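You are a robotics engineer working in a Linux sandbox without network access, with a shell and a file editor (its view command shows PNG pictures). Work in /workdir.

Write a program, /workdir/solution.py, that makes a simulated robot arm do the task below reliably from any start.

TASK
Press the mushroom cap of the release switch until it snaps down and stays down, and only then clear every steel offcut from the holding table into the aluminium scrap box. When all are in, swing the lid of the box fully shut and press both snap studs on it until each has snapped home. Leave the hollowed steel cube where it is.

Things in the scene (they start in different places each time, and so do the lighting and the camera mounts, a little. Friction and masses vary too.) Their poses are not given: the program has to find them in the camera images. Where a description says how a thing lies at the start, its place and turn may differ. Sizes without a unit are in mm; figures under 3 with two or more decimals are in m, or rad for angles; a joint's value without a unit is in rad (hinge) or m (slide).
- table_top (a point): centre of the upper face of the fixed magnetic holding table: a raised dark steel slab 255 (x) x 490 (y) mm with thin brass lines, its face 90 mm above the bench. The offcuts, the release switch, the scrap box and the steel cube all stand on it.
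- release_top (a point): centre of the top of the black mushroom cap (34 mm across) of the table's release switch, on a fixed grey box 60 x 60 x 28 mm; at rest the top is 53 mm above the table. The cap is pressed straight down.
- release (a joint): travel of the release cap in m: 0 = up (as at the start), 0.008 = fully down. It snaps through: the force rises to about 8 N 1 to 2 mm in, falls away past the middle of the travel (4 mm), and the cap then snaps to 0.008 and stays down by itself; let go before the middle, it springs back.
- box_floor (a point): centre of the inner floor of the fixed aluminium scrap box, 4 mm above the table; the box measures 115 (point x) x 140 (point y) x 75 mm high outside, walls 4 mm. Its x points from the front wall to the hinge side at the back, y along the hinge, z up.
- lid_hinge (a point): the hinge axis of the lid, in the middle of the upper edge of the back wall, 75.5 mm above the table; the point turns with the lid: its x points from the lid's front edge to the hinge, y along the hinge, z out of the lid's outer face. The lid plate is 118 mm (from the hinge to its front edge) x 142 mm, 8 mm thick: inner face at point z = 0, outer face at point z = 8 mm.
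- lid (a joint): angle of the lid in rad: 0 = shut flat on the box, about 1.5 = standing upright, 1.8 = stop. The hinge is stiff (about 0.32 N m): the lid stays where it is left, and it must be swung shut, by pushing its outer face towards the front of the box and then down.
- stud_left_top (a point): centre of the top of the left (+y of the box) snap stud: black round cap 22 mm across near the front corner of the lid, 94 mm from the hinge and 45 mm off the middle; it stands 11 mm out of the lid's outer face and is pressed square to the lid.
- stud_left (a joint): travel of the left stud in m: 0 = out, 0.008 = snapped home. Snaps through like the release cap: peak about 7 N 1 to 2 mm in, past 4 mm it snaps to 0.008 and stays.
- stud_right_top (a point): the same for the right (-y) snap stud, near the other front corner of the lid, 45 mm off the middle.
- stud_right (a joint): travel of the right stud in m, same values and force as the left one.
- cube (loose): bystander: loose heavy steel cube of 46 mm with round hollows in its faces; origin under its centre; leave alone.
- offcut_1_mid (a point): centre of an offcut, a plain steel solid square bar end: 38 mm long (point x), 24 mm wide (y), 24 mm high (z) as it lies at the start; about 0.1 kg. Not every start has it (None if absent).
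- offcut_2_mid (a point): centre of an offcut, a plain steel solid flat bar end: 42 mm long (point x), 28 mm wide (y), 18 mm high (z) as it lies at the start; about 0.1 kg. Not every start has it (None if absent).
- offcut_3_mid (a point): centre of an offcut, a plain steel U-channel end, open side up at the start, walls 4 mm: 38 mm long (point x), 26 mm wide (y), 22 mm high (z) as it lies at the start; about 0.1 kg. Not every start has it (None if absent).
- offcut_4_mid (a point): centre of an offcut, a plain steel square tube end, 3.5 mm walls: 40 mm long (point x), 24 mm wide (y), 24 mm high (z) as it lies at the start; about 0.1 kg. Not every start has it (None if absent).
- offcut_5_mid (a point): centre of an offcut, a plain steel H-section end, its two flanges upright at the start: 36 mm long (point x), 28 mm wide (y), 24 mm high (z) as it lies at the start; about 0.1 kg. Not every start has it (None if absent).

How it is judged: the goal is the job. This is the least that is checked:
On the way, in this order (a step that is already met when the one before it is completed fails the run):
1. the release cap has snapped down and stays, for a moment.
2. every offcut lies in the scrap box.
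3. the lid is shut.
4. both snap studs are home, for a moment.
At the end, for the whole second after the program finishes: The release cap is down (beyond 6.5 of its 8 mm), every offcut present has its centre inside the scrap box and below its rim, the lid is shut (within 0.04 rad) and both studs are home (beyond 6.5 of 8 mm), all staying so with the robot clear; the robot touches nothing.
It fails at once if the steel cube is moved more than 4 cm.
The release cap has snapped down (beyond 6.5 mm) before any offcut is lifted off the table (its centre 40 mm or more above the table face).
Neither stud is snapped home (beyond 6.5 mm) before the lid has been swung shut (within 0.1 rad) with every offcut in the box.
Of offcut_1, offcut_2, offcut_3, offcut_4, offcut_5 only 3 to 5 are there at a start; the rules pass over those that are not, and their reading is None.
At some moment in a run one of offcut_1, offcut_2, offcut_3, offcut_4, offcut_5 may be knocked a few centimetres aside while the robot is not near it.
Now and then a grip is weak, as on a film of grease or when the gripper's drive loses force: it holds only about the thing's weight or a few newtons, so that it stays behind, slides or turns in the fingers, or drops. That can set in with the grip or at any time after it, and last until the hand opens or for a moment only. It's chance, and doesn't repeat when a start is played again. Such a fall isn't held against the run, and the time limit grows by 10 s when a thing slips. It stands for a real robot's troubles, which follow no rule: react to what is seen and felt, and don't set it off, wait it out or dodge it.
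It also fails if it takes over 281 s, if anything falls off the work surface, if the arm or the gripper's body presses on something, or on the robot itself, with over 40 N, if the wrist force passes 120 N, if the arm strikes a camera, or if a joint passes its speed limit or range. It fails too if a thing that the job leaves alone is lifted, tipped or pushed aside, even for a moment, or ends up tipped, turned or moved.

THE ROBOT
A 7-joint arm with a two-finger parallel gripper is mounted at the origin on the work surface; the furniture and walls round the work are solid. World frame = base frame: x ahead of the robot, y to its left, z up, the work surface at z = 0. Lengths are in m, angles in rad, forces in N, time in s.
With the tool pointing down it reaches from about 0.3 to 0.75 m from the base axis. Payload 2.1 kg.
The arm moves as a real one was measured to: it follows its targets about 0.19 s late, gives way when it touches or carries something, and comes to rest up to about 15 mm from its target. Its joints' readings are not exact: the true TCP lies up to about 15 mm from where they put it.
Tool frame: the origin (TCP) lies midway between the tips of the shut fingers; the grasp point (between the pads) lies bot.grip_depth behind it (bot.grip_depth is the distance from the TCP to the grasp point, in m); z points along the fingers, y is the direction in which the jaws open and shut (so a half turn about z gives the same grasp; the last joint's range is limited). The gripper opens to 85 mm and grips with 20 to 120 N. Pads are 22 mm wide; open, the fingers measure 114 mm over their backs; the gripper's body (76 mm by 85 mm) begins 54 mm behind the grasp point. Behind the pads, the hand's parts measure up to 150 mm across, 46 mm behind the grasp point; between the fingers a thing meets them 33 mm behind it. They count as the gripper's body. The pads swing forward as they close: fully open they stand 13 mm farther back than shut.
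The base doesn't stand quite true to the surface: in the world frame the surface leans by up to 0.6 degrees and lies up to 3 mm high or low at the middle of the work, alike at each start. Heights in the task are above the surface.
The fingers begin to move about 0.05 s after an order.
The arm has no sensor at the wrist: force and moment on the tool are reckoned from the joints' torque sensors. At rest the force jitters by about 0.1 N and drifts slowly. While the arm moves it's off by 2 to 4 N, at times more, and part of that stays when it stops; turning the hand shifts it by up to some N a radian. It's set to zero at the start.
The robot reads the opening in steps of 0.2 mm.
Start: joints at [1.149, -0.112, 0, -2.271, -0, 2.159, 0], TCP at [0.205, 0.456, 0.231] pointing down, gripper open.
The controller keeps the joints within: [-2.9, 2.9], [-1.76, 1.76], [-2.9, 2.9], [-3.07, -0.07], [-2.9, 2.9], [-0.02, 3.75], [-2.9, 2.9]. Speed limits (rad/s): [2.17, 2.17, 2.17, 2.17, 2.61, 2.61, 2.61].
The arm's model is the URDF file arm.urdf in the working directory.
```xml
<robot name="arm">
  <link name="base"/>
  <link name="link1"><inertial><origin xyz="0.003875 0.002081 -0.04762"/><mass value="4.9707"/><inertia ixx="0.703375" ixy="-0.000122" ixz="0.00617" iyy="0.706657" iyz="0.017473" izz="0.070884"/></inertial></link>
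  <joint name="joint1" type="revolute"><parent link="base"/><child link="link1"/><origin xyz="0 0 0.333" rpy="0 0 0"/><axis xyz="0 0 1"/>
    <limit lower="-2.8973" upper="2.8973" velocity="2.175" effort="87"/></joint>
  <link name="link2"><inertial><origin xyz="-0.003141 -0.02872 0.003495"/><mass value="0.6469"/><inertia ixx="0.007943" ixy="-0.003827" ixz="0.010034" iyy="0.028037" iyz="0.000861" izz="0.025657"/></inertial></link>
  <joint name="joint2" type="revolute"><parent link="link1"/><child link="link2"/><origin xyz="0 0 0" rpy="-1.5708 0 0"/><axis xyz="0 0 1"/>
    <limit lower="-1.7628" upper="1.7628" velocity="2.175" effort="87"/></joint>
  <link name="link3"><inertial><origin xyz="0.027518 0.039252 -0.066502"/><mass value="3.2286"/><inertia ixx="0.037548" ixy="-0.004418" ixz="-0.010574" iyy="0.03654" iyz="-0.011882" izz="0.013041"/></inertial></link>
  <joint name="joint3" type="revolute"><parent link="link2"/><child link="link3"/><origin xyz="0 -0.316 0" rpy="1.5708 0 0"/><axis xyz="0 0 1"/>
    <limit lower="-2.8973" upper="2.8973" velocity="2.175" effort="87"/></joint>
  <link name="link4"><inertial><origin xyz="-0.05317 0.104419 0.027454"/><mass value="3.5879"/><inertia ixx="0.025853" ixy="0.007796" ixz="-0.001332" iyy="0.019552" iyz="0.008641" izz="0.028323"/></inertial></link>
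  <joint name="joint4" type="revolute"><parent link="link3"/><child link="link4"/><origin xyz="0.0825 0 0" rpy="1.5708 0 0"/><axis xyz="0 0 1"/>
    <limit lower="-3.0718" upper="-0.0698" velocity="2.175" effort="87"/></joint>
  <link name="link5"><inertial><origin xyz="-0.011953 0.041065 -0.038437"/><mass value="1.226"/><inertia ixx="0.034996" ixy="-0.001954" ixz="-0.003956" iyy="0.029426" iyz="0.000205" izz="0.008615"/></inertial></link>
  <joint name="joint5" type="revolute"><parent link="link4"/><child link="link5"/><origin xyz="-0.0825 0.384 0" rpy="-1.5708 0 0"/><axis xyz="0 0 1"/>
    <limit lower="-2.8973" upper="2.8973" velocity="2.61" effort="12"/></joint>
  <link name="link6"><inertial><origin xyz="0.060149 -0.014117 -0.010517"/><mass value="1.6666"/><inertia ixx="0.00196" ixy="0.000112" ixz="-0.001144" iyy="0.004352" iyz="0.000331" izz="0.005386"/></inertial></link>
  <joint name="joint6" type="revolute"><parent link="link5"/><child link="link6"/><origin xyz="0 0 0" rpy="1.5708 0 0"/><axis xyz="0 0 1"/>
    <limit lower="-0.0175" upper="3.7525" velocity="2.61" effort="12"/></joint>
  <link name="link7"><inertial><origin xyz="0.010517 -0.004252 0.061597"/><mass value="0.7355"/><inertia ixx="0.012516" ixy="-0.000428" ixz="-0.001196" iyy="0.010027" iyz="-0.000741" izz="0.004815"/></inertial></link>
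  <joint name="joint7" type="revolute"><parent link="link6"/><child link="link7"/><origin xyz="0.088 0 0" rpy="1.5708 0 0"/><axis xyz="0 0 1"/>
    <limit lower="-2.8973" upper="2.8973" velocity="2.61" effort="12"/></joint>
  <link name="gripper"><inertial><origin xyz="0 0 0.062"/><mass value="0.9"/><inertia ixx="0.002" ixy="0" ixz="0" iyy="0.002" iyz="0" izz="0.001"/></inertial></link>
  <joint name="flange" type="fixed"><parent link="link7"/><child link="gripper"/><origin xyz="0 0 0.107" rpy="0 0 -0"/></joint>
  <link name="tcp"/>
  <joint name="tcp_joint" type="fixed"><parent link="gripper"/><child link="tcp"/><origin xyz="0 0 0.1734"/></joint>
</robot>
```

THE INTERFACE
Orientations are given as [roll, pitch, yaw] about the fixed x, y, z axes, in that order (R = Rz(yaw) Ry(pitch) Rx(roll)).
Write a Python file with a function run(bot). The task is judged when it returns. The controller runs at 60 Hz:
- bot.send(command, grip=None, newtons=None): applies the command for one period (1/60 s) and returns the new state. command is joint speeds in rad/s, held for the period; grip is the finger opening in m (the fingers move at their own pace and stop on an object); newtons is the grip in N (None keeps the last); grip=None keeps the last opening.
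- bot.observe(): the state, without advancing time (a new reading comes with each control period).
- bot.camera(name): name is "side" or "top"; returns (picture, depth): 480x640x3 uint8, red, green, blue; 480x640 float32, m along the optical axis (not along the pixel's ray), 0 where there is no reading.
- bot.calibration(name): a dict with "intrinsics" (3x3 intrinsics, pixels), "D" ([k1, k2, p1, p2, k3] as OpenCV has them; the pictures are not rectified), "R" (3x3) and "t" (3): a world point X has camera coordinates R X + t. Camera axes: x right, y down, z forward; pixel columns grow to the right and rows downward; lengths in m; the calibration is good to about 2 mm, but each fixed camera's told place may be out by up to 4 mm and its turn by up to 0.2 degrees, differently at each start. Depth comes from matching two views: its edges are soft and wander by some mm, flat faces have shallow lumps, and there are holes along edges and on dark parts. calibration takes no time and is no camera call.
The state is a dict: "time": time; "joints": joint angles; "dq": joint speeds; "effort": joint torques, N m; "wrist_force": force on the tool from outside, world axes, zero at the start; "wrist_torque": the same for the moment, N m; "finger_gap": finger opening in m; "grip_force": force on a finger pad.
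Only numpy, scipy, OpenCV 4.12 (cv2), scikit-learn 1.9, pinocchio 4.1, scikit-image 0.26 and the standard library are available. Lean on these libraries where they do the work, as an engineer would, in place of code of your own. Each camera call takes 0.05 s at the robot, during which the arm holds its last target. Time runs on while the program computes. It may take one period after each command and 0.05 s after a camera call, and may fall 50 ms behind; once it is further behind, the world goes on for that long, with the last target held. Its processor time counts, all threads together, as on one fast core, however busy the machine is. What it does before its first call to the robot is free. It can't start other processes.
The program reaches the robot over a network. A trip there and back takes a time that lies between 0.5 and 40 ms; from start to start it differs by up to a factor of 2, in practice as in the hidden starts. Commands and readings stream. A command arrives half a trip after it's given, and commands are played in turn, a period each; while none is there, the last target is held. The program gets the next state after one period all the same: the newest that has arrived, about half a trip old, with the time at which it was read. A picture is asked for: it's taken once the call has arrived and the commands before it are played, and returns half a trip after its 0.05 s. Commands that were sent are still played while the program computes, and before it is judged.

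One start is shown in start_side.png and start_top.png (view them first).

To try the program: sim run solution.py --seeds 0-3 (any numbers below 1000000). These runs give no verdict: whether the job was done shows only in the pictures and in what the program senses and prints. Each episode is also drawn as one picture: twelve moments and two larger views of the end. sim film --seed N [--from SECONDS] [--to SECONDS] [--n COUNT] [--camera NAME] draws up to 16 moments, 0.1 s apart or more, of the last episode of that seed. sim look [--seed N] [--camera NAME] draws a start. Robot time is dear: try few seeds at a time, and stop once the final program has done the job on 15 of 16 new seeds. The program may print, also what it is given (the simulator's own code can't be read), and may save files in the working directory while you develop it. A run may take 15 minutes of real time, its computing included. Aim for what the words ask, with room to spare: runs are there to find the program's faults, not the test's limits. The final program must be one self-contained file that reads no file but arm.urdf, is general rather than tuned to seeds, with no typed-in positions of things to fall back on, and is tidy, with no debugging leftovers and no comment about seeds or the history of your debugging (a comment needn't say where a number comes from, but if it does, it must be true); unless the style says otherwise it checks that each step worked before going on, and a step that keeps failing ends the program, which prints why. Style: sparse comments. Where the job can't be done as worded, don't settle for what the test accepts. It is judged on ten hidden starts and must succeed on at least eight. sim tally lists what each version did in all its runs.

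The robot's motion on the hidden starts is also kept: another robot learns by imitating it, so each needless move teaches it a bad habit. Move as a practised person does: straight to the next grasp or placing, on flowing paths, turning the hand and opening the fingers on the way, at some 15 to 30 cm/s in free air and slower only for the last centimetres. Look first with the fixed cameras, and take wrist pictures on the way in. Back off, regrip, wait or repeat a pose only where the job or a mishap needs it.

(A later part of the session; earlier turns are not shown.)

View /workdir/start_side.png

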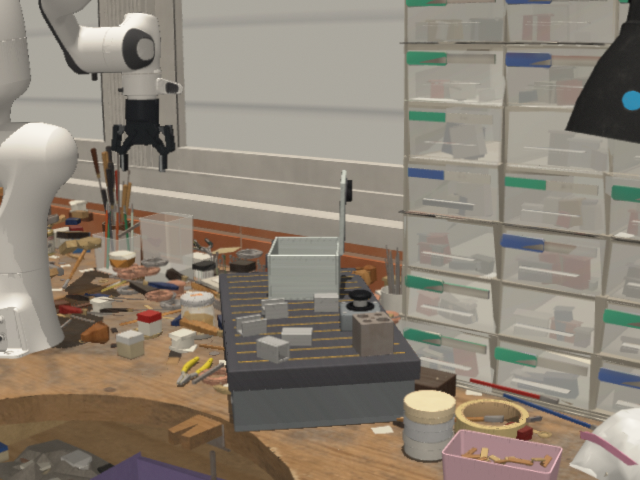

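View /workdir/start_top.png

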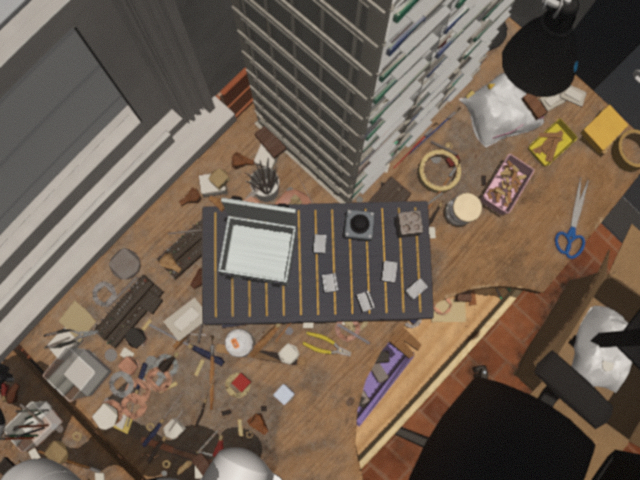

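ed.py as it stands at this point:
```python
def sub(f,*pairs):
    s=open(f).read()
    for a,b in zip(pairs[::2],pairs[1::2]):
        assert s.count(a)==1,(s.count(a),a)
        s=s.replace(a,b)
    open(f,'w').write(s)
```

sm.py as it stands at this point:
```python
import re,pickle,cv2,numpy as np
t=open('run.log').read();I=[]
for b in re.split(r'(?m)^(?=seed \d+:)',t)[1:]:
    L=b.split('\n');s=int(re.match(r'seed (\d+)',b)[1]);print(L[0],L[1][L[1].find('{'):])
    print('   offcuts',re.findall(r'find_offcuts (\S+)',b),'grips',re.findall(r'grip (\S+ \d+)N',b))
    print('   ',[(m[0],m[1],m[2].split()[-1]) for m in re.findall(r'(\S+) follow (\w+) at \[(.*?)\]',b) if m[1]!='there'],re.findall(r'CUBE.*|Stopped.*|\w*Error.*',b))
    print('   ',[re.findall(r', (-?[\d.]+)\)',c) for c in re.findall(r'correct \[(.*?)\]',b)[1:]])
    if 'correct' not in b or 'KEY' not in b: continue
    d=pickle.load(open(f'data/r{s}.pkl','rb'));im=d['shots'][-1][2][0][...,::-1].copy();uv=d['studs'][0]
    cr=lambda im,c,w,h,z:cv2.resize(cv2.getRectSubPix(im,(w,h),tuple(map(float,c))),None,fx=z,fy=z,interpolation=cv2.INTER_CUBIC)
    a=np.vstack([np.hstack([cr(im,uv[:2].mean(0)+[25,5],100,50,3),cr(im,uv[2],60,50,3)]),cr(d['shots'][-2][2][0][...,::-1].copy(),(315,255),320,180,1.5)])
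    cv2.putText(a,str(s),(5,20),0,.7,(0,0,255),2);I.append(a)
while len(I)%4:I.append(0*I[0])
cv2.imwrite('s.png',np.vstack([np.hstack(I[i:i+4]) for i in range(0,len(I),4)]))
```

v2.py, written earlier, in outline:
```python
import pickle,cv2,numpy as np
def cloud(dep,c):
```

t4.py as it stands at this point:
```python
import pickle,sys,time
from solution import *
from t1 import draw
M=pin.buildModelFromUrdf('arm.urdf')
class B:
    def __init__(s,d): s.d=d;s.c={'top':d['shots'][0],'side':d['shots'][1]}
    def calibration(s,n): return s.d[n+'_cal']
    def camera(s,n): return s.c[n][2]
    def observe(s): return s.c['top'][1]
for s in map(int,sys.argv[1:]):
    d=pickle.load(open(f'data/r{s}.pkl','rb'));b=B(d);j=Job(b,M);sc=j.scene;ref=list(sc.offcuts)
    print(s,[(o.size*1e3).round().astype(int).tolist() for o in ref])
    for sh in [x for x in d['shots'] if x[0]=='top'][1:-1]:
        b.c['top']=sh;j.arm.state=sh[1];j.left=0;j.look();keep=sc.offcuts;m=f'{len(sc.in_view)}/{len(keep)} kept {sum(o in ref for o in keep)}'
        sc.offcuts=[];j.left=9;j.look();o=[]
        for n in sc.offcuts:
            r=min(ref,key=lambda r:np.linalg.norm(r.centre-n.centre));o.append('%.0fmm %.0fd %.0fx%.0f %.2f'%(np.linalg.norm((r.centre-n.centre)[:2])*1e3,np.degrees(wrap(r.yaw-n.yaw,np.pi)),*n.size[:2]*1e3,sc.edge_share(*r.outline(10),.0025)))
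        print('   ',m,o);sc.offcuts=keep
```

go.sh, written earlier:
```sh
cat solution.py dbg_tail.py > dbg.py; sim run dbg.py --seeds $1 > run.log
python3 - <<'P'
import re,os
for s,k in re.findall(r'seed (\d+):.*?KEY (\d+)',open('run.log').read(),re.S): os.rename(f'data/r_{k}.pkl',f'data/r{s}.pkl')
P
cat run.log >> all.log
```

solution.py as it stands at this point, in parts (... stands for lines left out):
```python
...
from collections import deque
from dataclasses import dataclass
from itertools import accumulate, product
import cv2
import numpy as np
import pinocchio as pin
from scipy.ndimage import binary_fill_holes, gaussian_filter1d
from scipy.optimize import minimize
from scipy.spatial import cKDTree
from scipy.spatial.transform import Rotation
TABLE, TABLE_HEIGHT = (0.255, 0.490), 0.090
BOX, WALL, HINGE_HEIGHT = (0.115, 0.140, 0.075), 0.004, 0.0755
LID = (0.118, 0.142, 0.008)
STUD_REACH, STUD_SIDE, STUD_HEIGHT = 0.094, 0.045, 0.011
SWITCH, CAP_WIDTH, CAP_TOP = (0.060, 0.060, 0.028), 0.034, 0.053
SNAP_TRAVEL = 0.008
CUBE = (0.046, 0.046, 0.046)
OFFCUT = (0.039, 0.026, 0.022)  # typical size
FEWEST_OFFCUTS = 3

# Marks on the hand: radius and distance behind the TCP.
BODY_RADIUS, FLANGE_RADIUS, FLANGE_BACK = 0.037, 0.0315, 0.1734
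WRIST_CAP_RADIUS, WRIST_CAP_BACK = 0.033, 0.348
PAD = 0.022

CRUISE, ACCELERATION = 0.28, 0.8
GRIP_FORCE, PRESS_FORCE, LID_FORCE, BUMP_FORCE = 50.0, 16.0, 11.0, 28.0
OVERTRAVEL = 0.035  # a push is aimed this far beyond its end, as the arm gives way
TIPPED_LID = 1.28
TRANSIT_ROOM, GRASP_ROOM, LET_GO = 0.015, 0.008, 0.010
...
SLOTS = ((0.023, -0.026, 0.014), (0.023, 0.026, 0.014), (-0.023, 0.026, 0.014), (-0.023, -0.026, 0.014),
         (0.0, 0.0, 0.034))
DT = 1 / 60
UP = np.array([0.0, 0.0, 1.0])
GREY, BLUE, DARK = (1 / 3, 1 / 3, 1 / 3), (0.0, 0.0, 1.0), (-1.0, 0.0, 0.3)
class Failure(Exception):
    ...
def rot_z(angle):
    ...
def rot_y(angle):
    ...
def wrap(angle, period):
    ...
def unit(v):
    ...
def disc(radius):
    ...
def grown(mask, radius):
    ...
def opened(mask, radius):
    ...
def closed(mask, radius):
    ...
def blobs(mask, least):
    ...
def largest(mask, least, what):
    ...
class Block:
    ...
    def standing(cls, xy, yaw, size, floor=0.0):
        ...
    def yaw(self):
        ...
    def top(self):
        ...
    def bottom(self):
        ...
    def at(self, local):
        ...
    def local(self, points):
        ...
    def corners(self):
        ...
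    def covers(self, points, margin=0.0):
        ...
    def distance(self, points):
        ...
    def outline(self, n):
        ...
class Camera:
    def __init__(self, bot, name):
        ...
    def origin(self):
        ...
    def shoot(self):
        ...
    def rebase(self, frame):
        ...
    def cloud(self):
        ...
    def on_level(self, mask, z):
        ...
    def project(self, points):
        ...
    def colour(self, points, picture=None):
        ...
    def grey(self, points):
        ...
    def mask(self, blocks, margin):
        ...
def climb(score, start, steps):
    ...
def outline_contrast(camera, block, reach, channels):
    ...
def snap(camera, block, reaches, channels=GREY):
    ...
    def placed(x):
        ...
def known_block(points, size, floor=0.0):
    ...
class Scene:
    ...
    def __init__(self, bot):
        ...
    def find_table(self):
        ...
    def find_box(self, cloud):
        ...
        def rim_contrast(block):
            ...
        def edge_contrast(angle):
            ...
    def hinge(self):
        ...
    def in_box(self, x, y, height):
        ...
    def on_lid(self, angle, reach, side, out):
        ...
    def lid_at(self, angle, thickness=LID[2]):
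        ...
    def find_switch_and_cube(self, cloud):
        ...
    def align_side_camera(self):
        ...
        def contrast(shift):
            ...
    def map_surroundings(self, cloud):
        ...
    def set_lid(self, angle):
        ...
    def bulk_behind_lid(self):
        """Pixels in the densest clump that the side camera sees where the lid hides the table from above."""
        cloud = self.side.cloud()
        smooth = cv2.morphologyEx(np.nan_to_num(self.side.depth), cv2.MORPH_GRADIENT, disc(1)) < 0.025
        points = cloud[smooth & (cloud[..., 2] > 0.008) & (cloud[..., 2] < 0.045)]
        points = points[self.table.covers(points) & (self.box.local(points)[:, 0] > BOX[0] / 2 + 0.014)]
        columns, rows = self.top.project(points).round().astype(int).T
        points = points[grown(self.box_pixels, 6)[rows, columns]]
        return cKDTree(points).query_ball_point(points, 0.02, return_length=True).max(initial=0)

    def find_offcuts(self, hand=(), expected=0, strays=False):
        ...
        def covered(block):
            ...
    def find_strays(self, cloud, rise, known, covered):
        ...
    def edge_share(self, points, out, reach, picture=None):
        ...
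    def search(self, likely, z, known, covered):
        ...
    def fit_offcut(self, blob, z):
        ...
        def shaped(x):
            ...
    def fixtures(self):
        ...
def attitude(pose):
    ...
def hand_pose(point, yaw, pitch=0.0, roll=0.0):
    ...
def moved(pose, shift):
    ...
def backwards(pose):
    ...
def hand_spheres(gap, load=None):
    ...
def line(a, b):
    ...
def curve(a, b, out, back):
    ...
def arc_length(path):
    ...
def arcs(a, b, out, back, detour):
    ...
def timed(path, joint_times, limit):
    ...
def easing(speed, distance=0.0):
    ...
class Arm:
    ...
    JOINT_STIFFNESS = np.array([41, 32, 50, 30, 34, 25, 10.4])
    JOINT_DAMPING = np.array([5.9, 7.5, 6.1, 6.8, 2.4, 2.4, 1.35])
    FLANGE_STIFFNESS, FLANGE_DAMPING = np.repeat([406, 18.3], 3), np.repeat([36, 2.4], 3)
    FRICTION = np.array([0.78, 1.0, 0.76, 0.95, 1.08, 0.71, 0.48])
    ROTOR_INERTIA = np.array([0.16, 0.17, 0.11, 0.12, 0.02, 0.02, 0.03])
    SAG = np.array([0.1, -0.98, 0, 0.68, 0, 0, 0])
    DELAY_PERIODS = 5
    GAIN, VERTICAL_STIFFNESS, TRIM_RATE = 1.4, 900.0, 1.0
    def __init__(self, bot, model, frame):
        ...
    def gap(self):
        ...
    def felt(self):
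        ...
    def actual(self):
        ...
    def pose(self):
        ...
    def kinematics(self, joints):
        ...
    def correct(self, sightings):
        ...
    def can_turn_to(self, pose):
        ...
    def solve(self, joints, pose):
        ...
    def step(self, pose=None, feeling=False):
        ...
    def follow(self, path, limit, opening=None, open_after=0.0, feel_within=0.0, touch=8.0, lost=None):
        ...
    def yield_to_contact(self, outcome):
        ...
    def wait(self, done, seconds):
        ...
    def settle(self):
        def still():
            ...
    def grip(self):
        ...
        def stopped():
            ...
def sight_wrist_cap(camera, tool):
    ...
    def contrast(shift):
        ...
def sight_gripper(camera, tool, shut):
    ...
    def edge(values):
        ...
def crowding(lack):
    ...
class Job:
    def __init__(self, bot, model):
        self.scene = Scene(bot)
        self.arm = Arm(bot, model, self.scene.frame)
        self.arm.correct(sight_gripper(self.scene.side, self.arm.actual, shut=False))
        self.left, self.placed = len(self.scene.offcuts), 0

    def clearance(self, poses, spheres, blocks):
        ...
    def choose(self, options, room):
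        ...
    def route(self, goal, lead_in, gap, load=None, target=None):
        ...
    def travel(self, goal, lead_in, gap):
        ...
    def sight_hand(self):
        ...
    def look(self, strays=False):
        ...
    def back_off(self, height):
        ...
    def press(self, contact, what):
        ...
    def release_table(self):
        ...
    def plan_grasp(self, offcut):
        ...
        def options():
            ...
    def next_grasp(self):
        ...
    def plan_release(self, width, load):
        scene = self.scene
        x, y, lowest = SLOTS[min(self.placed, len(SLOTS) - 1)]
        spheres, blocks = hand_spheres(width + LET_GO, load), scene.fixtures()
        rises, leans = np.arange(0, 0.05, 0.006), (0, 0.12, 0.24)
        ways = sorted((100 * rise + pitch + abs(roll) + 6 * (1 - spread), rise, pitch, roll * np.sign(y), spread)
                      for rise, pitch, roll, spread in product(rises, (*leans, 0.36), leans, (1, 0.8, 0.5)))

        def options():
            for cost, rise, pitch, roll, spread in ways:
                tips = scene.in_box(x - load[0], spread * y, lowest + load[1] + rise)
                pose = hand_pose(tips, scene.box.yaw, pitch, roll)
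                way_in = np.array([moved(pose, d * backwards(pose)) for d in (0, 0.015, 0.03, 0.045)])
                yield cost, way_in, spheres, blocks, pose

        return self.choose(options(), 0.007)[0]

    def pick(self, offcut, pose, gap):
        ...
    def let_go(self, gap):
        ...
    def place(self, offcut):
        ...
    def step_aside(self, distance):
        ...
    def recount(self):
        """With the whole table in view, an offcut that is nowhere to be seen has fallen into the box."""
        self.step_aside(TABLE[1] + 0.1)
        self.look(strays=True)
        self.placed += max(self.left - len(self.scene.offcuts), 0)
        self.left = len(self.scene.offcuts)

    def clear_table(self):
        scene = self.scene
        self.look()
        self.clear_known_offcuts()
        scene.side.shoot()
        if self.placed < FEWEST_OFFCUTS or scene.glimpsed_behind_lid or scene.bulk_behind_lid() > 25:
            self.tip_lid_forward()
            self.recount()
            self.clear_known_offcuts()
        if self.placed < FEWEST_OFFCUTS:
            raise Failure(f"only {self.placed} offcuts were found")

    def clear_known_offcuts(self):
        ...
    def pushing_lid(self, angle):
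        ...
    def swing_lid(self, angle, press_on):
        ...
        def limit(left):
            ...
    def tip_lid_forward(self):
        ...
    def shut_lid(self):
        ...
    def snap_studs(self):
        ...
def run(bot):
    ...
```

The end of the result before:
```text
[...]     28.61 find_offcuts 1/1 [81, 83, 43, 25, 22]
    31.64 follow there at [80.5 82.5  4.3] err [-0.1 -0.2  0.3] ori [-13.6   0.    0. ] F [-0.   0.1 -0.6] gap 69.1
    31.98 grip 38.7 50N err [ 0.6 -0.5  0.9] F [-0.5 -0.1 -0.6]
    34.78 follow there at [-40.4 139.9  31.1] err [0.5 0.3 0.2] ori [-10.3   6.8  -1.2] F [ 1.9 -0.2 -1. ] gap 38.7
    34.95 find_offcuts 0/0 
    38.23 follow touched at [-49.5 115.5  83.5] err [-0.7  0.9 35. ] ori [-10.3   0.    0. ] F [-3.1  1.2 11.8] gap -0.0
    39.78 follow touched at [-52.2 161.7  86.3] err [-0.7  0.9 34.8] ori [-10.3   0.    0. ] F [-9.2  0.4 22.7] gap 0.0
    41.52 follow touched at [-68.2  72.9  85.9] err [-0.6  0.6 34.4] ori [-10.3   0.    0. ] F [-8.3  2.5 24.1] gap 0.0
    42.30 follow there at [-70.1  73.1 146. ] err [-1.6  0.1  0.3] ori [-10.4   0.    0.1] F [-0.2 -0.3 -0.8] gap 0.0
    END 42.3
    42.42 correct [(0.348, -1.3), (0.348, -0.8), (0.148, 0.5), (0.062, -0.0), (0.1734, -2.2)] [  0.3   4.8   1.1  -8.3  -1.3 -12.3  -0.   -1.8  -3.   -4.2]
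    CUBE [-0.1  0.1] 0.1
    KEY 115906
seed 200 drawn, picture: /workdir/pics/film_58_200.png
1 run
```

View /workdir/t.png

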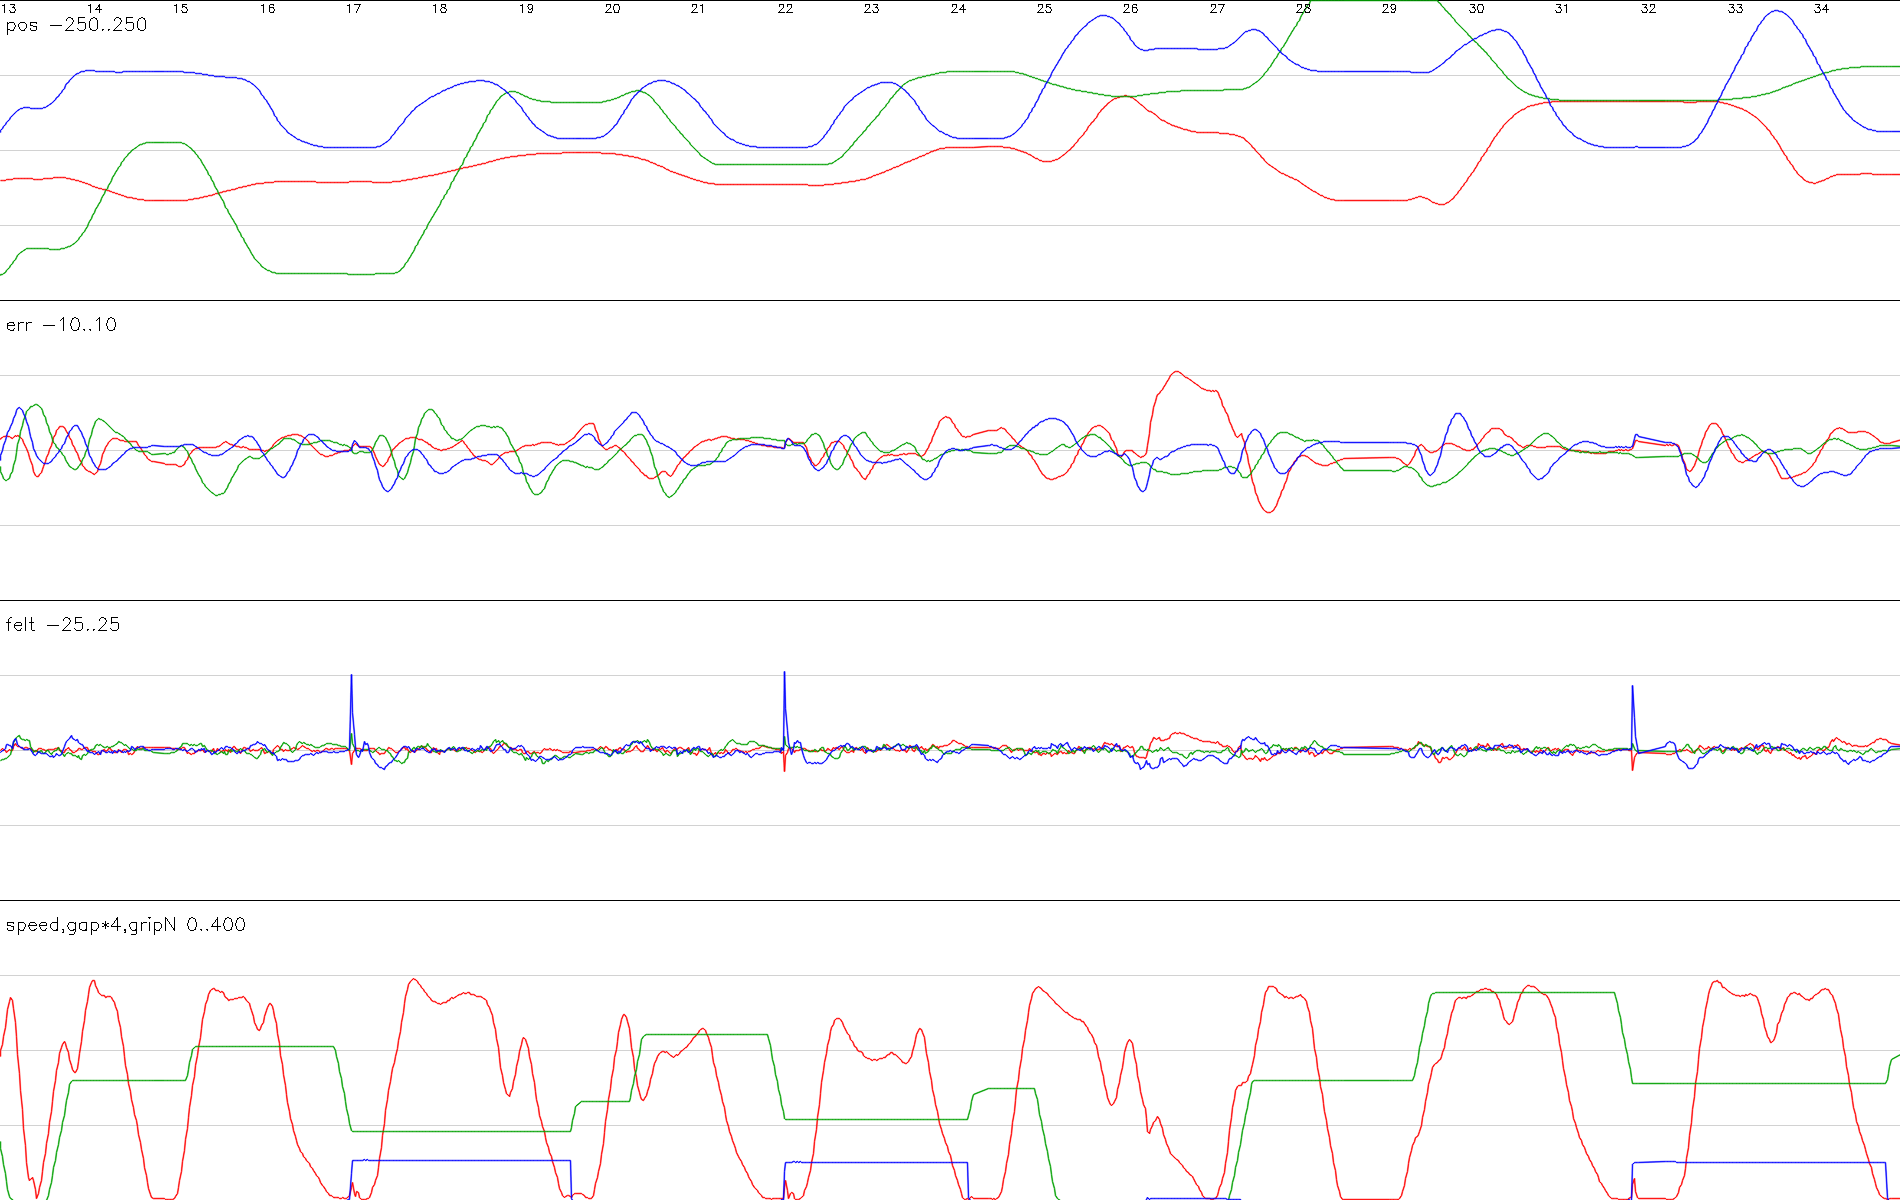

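```bash
cd /workdir; python3 - <<'E'
from ed import sub
sub('solution.py','BOX[0] / 2 + 0.014','BOX[0] / 2 + 0.022','FEWEST_OFFCUTS = 3','FEWEST_OFFCUTS, MOST_OFFCUTS = 3, 5',
'''        if self.placed < FEWEST_OFFCUTS or scene.glimpsed_behind_lid or scene.bulk_behind_lid() > 25:
''','''        suspect = scene.glimpsed_behind_lid or scene.bulk_behind_lid() > 20
        if self.placed < (MOST_OFFCUTS if suspect else FEWEST_OFFCUTS):
''','''        self.placed += max(self.left - len(self.scene.offcuts), 0)
''','''        self.vanished += max(self.left - len(self.scene.offcuts), 0)
''','self.left, self.placed = len(self.scene.offcuts), 0','self.left, self.placed, self.vanished = len(self.scene.offcuts), 0, 0',
'min(self.placed, len(SLOTS) - 1)','min(self.placed + self.vanished, len(SLOTS) - 1)',
'''        if self.placed < FEWEST_OFFCUTS:
            raise Failure(f"only {self.placed} offcuts were found")''','''        if self.placed + self.vanished < FEWEST_OFFCUTS:
            raise Failure("too few offcuts were found")''','nowhere to be seen has fallen into the box','nowhere to be seen is taken to be in the box')
import pickle,glob,t1,t4
from solution import *
for f in sorted(glob.glob('data/[rs][0-9]*.pkl')):
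    d=pickle.load(open(f,'rb'));sc=Scene((t4.B if 'data/r' in f else t1.B)(d));o=[int(sc.bulk_behind_lid())]
    for k in range(3*('side' in d)): d['side'].pop(0);sc.side.shoot();o.append(int(sc.bulk_behind_lid()))
    if max(o)>3:print(f[5:-4],o,end='; ')
E
echo; md5sum solution.py; bash go.sh 300-307 && python3 sm.py | grep -v "^    \[\["
```

View /workdir/s.png

```text
r1 [10]; r102 [10]; r200 [90]; s1 [1, 17, 1, 2]; s9 [30, 8, 0, 0]; 
fe39ed8bc4c0226883ab4679d1fbe065  solution.py
seed 300: ran (36.04 s, 0.49 s of it while the program computed) {'wrist_N': 20.86, 'joint_speed': 0.56}
   offcuts ['4/4', '1/4', '3/3', '2/2', '1/1', '0/0'] grips ['24.8 50', '23.0 50', '22.9 51', '27.0 50']
    [('5.82', 'touched', '46.1'), ('30.66', 'touched', '85.1'), ('32.12', 'touched', '88.'), ('33.79', 'touched', '87.9')] ['CUBE [ 0. -0.] -0.0']
seed 301: ran (35.94 s, 1.17 s of it while the program computed) {'wrist_N': 21.1, 'joint_speed': 0.56}
   offcuts ['4/4', '0/4', '3/3', '2/2', '1/1', '0/0'] grips ['22.9 51', '24.8 52', '26.6 52', '22.9 50']
    [('7.03', 'touched', '43.3'), ('30.40', 'touched', '83.4'), ('31.95', 'touched', '86.3'), ('33.68', 'touched', '85.8')] ['CUBE [ 0.1 -0. ] -0.2']
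seed 302: ran (30.14 s, 0.59 s of it while the program computed) {'wrist_N': 21.29, 'joint_speed': 0.56}
   offcuts ['3/3', '0/3', '2/2', '1/1', '0/0'] grips ['24.8 50', '23.0 50', '27.0 50']
    [('5.81', 'touched', '45.8'), ('24.79', 'touched', '85.6'), ('26.26', 'touched', '88.4'), ('27.89', 'touched', '88.3')] ['CUBE [-0.1  0. ] -0.4']
seed 303: ran (1.69 s, 0.29 s of it while the program computed) {'wrist_N': 0.03, 'joint_speed': 0.0}
   offcuts [] grips []
    [] ['Stopped: cannot see the release cap']
    []
seed 304: ran (40.97 s, 1.02 s of it while the program computed) {'wrist_N': 22.68, 'joint_speed': 0.56}
   offcuts ['5/5', '3/5', '4/4', '3/3', '2/2', '1/1', '0/0'] grips ['25.0 52', '23.0 50', '27.0 51', '23.0 49', '26.8 52']
    [('5.61', 'touched', '45.7'), ('35.61', 'touched', '85.5'), ('37.08', 'touched', '88.2'), ('38.71', 'touched', '88.1')] ['CUBE [ 0.  -0.1] 0.1']
seed 305: ran (44.04 s, 0.86 s of it while the program computed) {'wrist_N': 20.96, 'joint_speed': 0.54}
   offcuts ['4/4', '1/4', '3/3', '3/3', '2/2', '2/2', '1/1', '0/0'] grips ['24.8 51', '23.0 51', '23.0 50', '23.0 51', '23.0 50', '28.3 47']
    [('5.67', 'touched', '46.7'), ('13.93', 'lost', '77.8'), ('23.99', 'lost', '92.8'), ('38.67', 'touched', '84.9'), ('40.17', 'touched', '87.8'), ('41.84', 'touched', '87.6')] ['CUBE [0.1 0. ] 0.1']
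seed 306: ran (34.78 s, 0.44 s of it while the program computed) {'wrist_N': 20.94, 'joint_speed': 0.56}
   offcuts ['4/4', '0/4', '3/3', '2/2', '1/1', '0/0'] grips ['23.0 50', '26.6 51', '24.8 51', '27.9 48']
    [('5.65', 'touched', '46.6'), ('29.38', 'touched', '84.5'), ('30.89', 'touched', '87.4'), ('32.58', 'touched', '87.5')] ['CUBE [0.2 0. ] -0.1']
seed 307: ran (38.98 s, 0.53 s of it while the program computed) {'wrist_N': 22.62, 'joint_speed': 0.56}
   offcuts ['5/5', '2/5', '4/4', '3/3', '2/2', '1/1', '0/0'] grips ['26.8 51', '27.2 49', '24.8 50', '23.0 51', '22.9 52']
    [('5.29', 'touched', '46.6'), ('19.50', 'touched', '26.6'), ('33.64', 'touched', '85.1'), ('35.12', 'touched', '87.9'), ('36.77', 'touched', '87.9')] ['CUBE [-0.  -0.1] 0.3']
```

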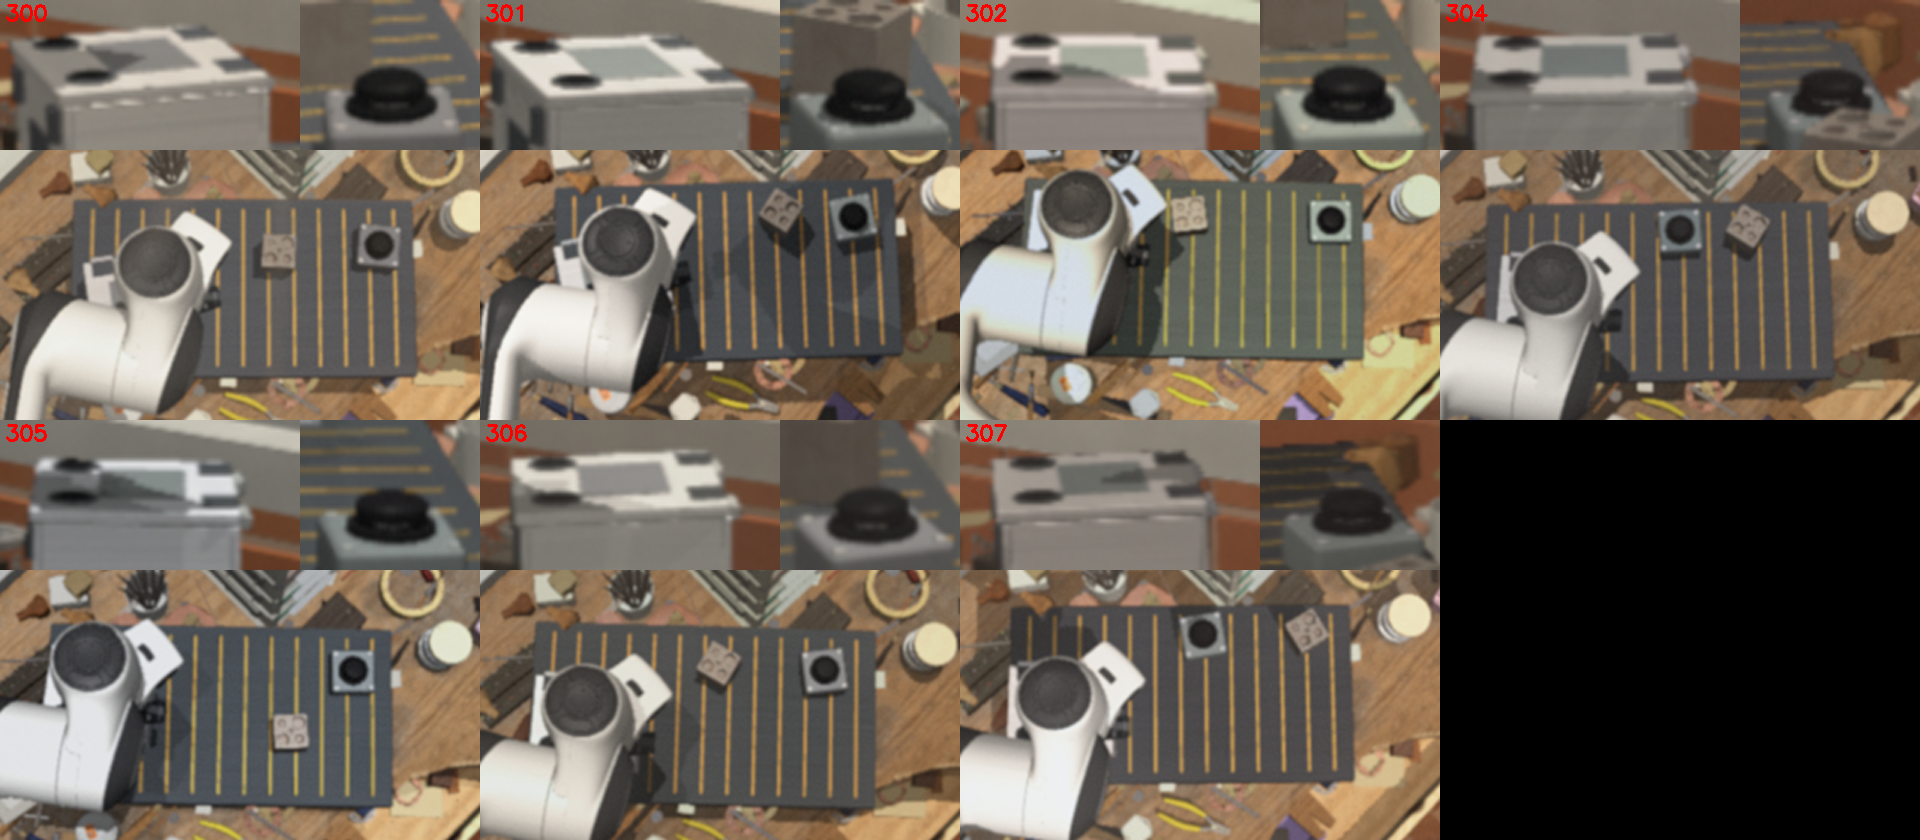

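```bash
cd /workdir; awk '/^seed 301:/,/KEY/' run.log | sed -n 4,9p | cut -c1-160; python3 - <<'E'
import pickle,cv2,numpy as np
from v2 import col,cloud
d=pickle.load(open('data/r303.pkl','rb'));im,dep=d['shots'][0][2];P=cloud(dep,d['top_cal'])
c=lambda im:cv2.resize(im[160:360,170:470],None,fx=3,fy=3,interpolation=0)
cv2.imwrite('s.png',np.hstack([c(im[...,::-1]),c(col(P[...,2],.07,.17,dep>0))]))
L=np.array(pickle.load(open('data/r301.pkl','rb'))['log']);print((L[:300:25,:4]*1e3).round())
E
```

View /workdir/s.png

```text
     0.55 find_offcuts 4/4 [-71, -24, 44, 30, 22] [-16, -92, 43, 26, 22] [-76, -164, 40, 26, 23] [12, -14, 40, 28, 22]
     0.55 correct [(0.148, -5.0), (0.1734, -11.2)] [ 2.3  6.4  2.3 -6.8  0.7 -3.8  0.  -1.9 -0.3 -4.5]
     5.62 follow there at [  67.6 -196.4   78.7] err [0.2 0.9 0.7] ori [0. 0. 0.] F [-0.8  0.   0.2] gap 0.0
     5.74 correct [(0.348, 0.8), (0.348, 8.2), (0.148, -1.4), (0.062, 0.8), (0.1734, 0.5)] [  0.7   5.7   1.5  -7.5   2.9 -13.2   0.   -1.5  -6.4  -2.6]
     7.03 follow touched at [  66.6 -196.5   43.3] err [-0.8  0.8 33.3] ori [0. 0. 0.] F [-6.3  4.2 18.8] gap -0.0
     7.03 correct [(0.0, 1.7)] [  0.8   4.9   1.4  -8.    1.6 -13.    0.   -1.4  -6.7  -1.9]
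[[1058. -274.  619.  137.]
 [1475. -273.  618.  165.]
 [1892. -258.  584.  270.]
 [2308. -223.  502.  340.]
 [2725. -179.  398.  350.]
 [3142. -136.  294.  334.]
 [3558.  -92.  192.  307.]
 [3975.  -51.   90.  276.]
 [4392.   -9.   -9.  237.]
 [4808.   30. -105.  190.]
 [5225.   64. -187.  119.]
 [5692.   68. -196.   79.]]
```

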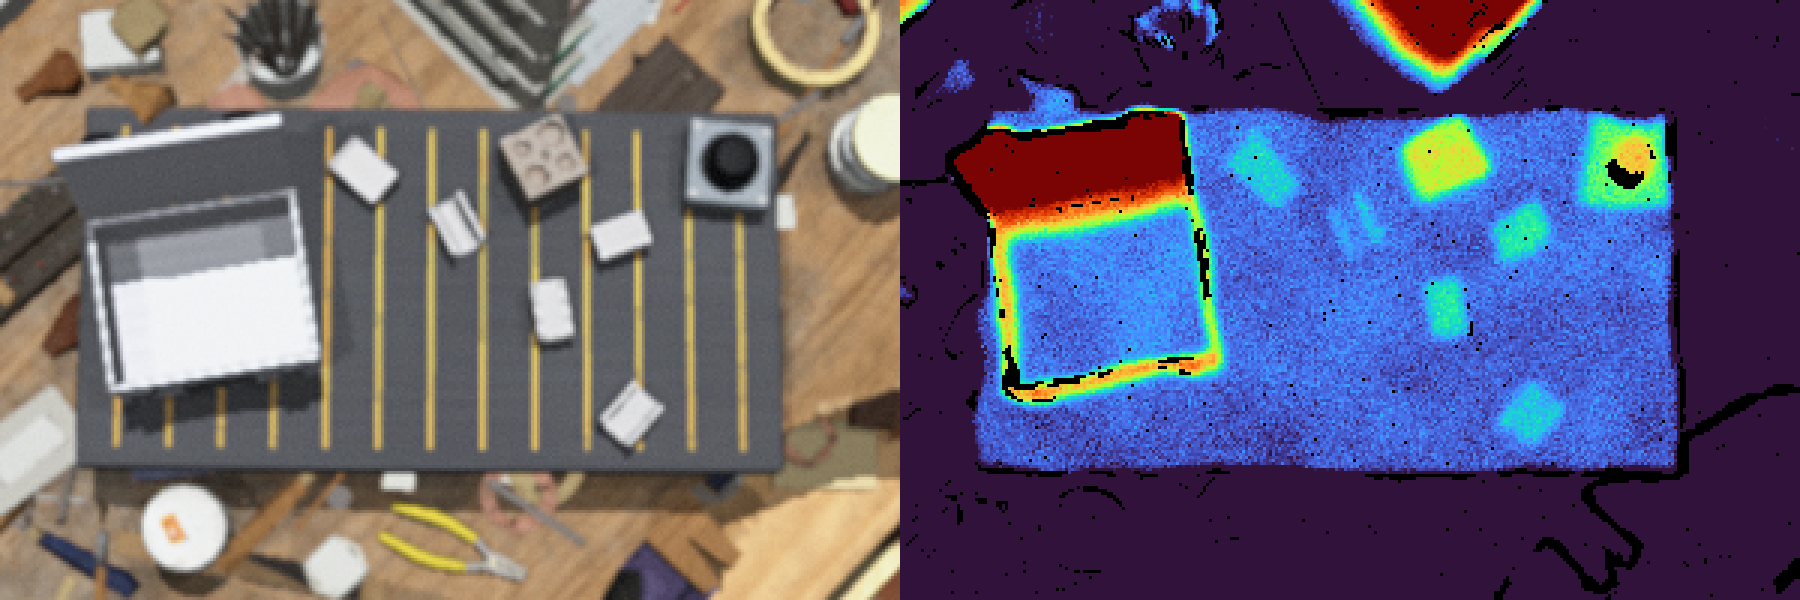

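```bash
cd /workdir; python3 - <<'E'
import pickle,solution as S,glob
from t4 import *
np.set_printoptions(precision=1,suppress=True)
sn=S.snap;lg=S.largest;I=[]
def snap(c,b,*a):
    r=sn(c,b,*a);print('snap',b.size*1e3,b.centre*1e3,round(b.yaw,3),'->',r.centre*1e3,round(r.yaw,3));return r
def largest(m,*a): r=lg(m,*a);I.append((m*100+r*155).astype(np.uint8)[130:390,150:500]);return r
S.snap=snap;S.largest=largest
try: Scene(B(pickle.load(open('data/r303.pkl','rb'))))
except Failure as e: print(e)
cv2.imwrite('s.png',np.hstack(I));S.snap=sn
j=Job(B(pickle.load(open('data/r301.pkl','rb'))),M);a=j.arm.pose;b=hand_pose([.068,-.196,.088],0);p=curve(a,b,.075*UP,.075*UP)[::5]
sp=hand_spheres(0);P=p[:,None,:3]+sp[:,:3]@attitude(p).transpose(0,2,1);d,i=j.scene.surroundings.query(P);d-=sp[:,3]
print(d.min(1)*1e3);k=i.ravel()[d.argmin()];q=j.scene.surroundings.data[k];print(q*1e3,len(j.scene.surroundings.query_ball_point(q,.02)),j.scene.top.project(q));print(j.clearance(p,sp,j.scene.fixtures())*1e3)
E
```

View /workdir/s.png

```text
snap [255. 490.  90.] [ 16.6  47.3 -45. ] 0.016 -> [ 12.1  50.2 -45. ] 0.113
snap [115. 140.  75.] [ 10.6 146.2  37.5] 0.05 -> [  9.6 146.9  37.5] 0.05
cannot see the release cap
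[ 61.8  55.6  39.8  16.7  -2.2  10.2  46.5  96.9 155.6 188.7 195.9 191.5 166.4 113.6  68.   40.7  48.8  59.3  64.4  66.4]
[-275.8  509.8  374.8] 2 [  0. 386.]
[438.3 435.7 421.2  12.7  -6.2   6.2 273.2 223.  170.7 122.5  93.7  88.6  83.4  81.1  91.6  90.9  44.8  57.7  54.5  43.7]
```

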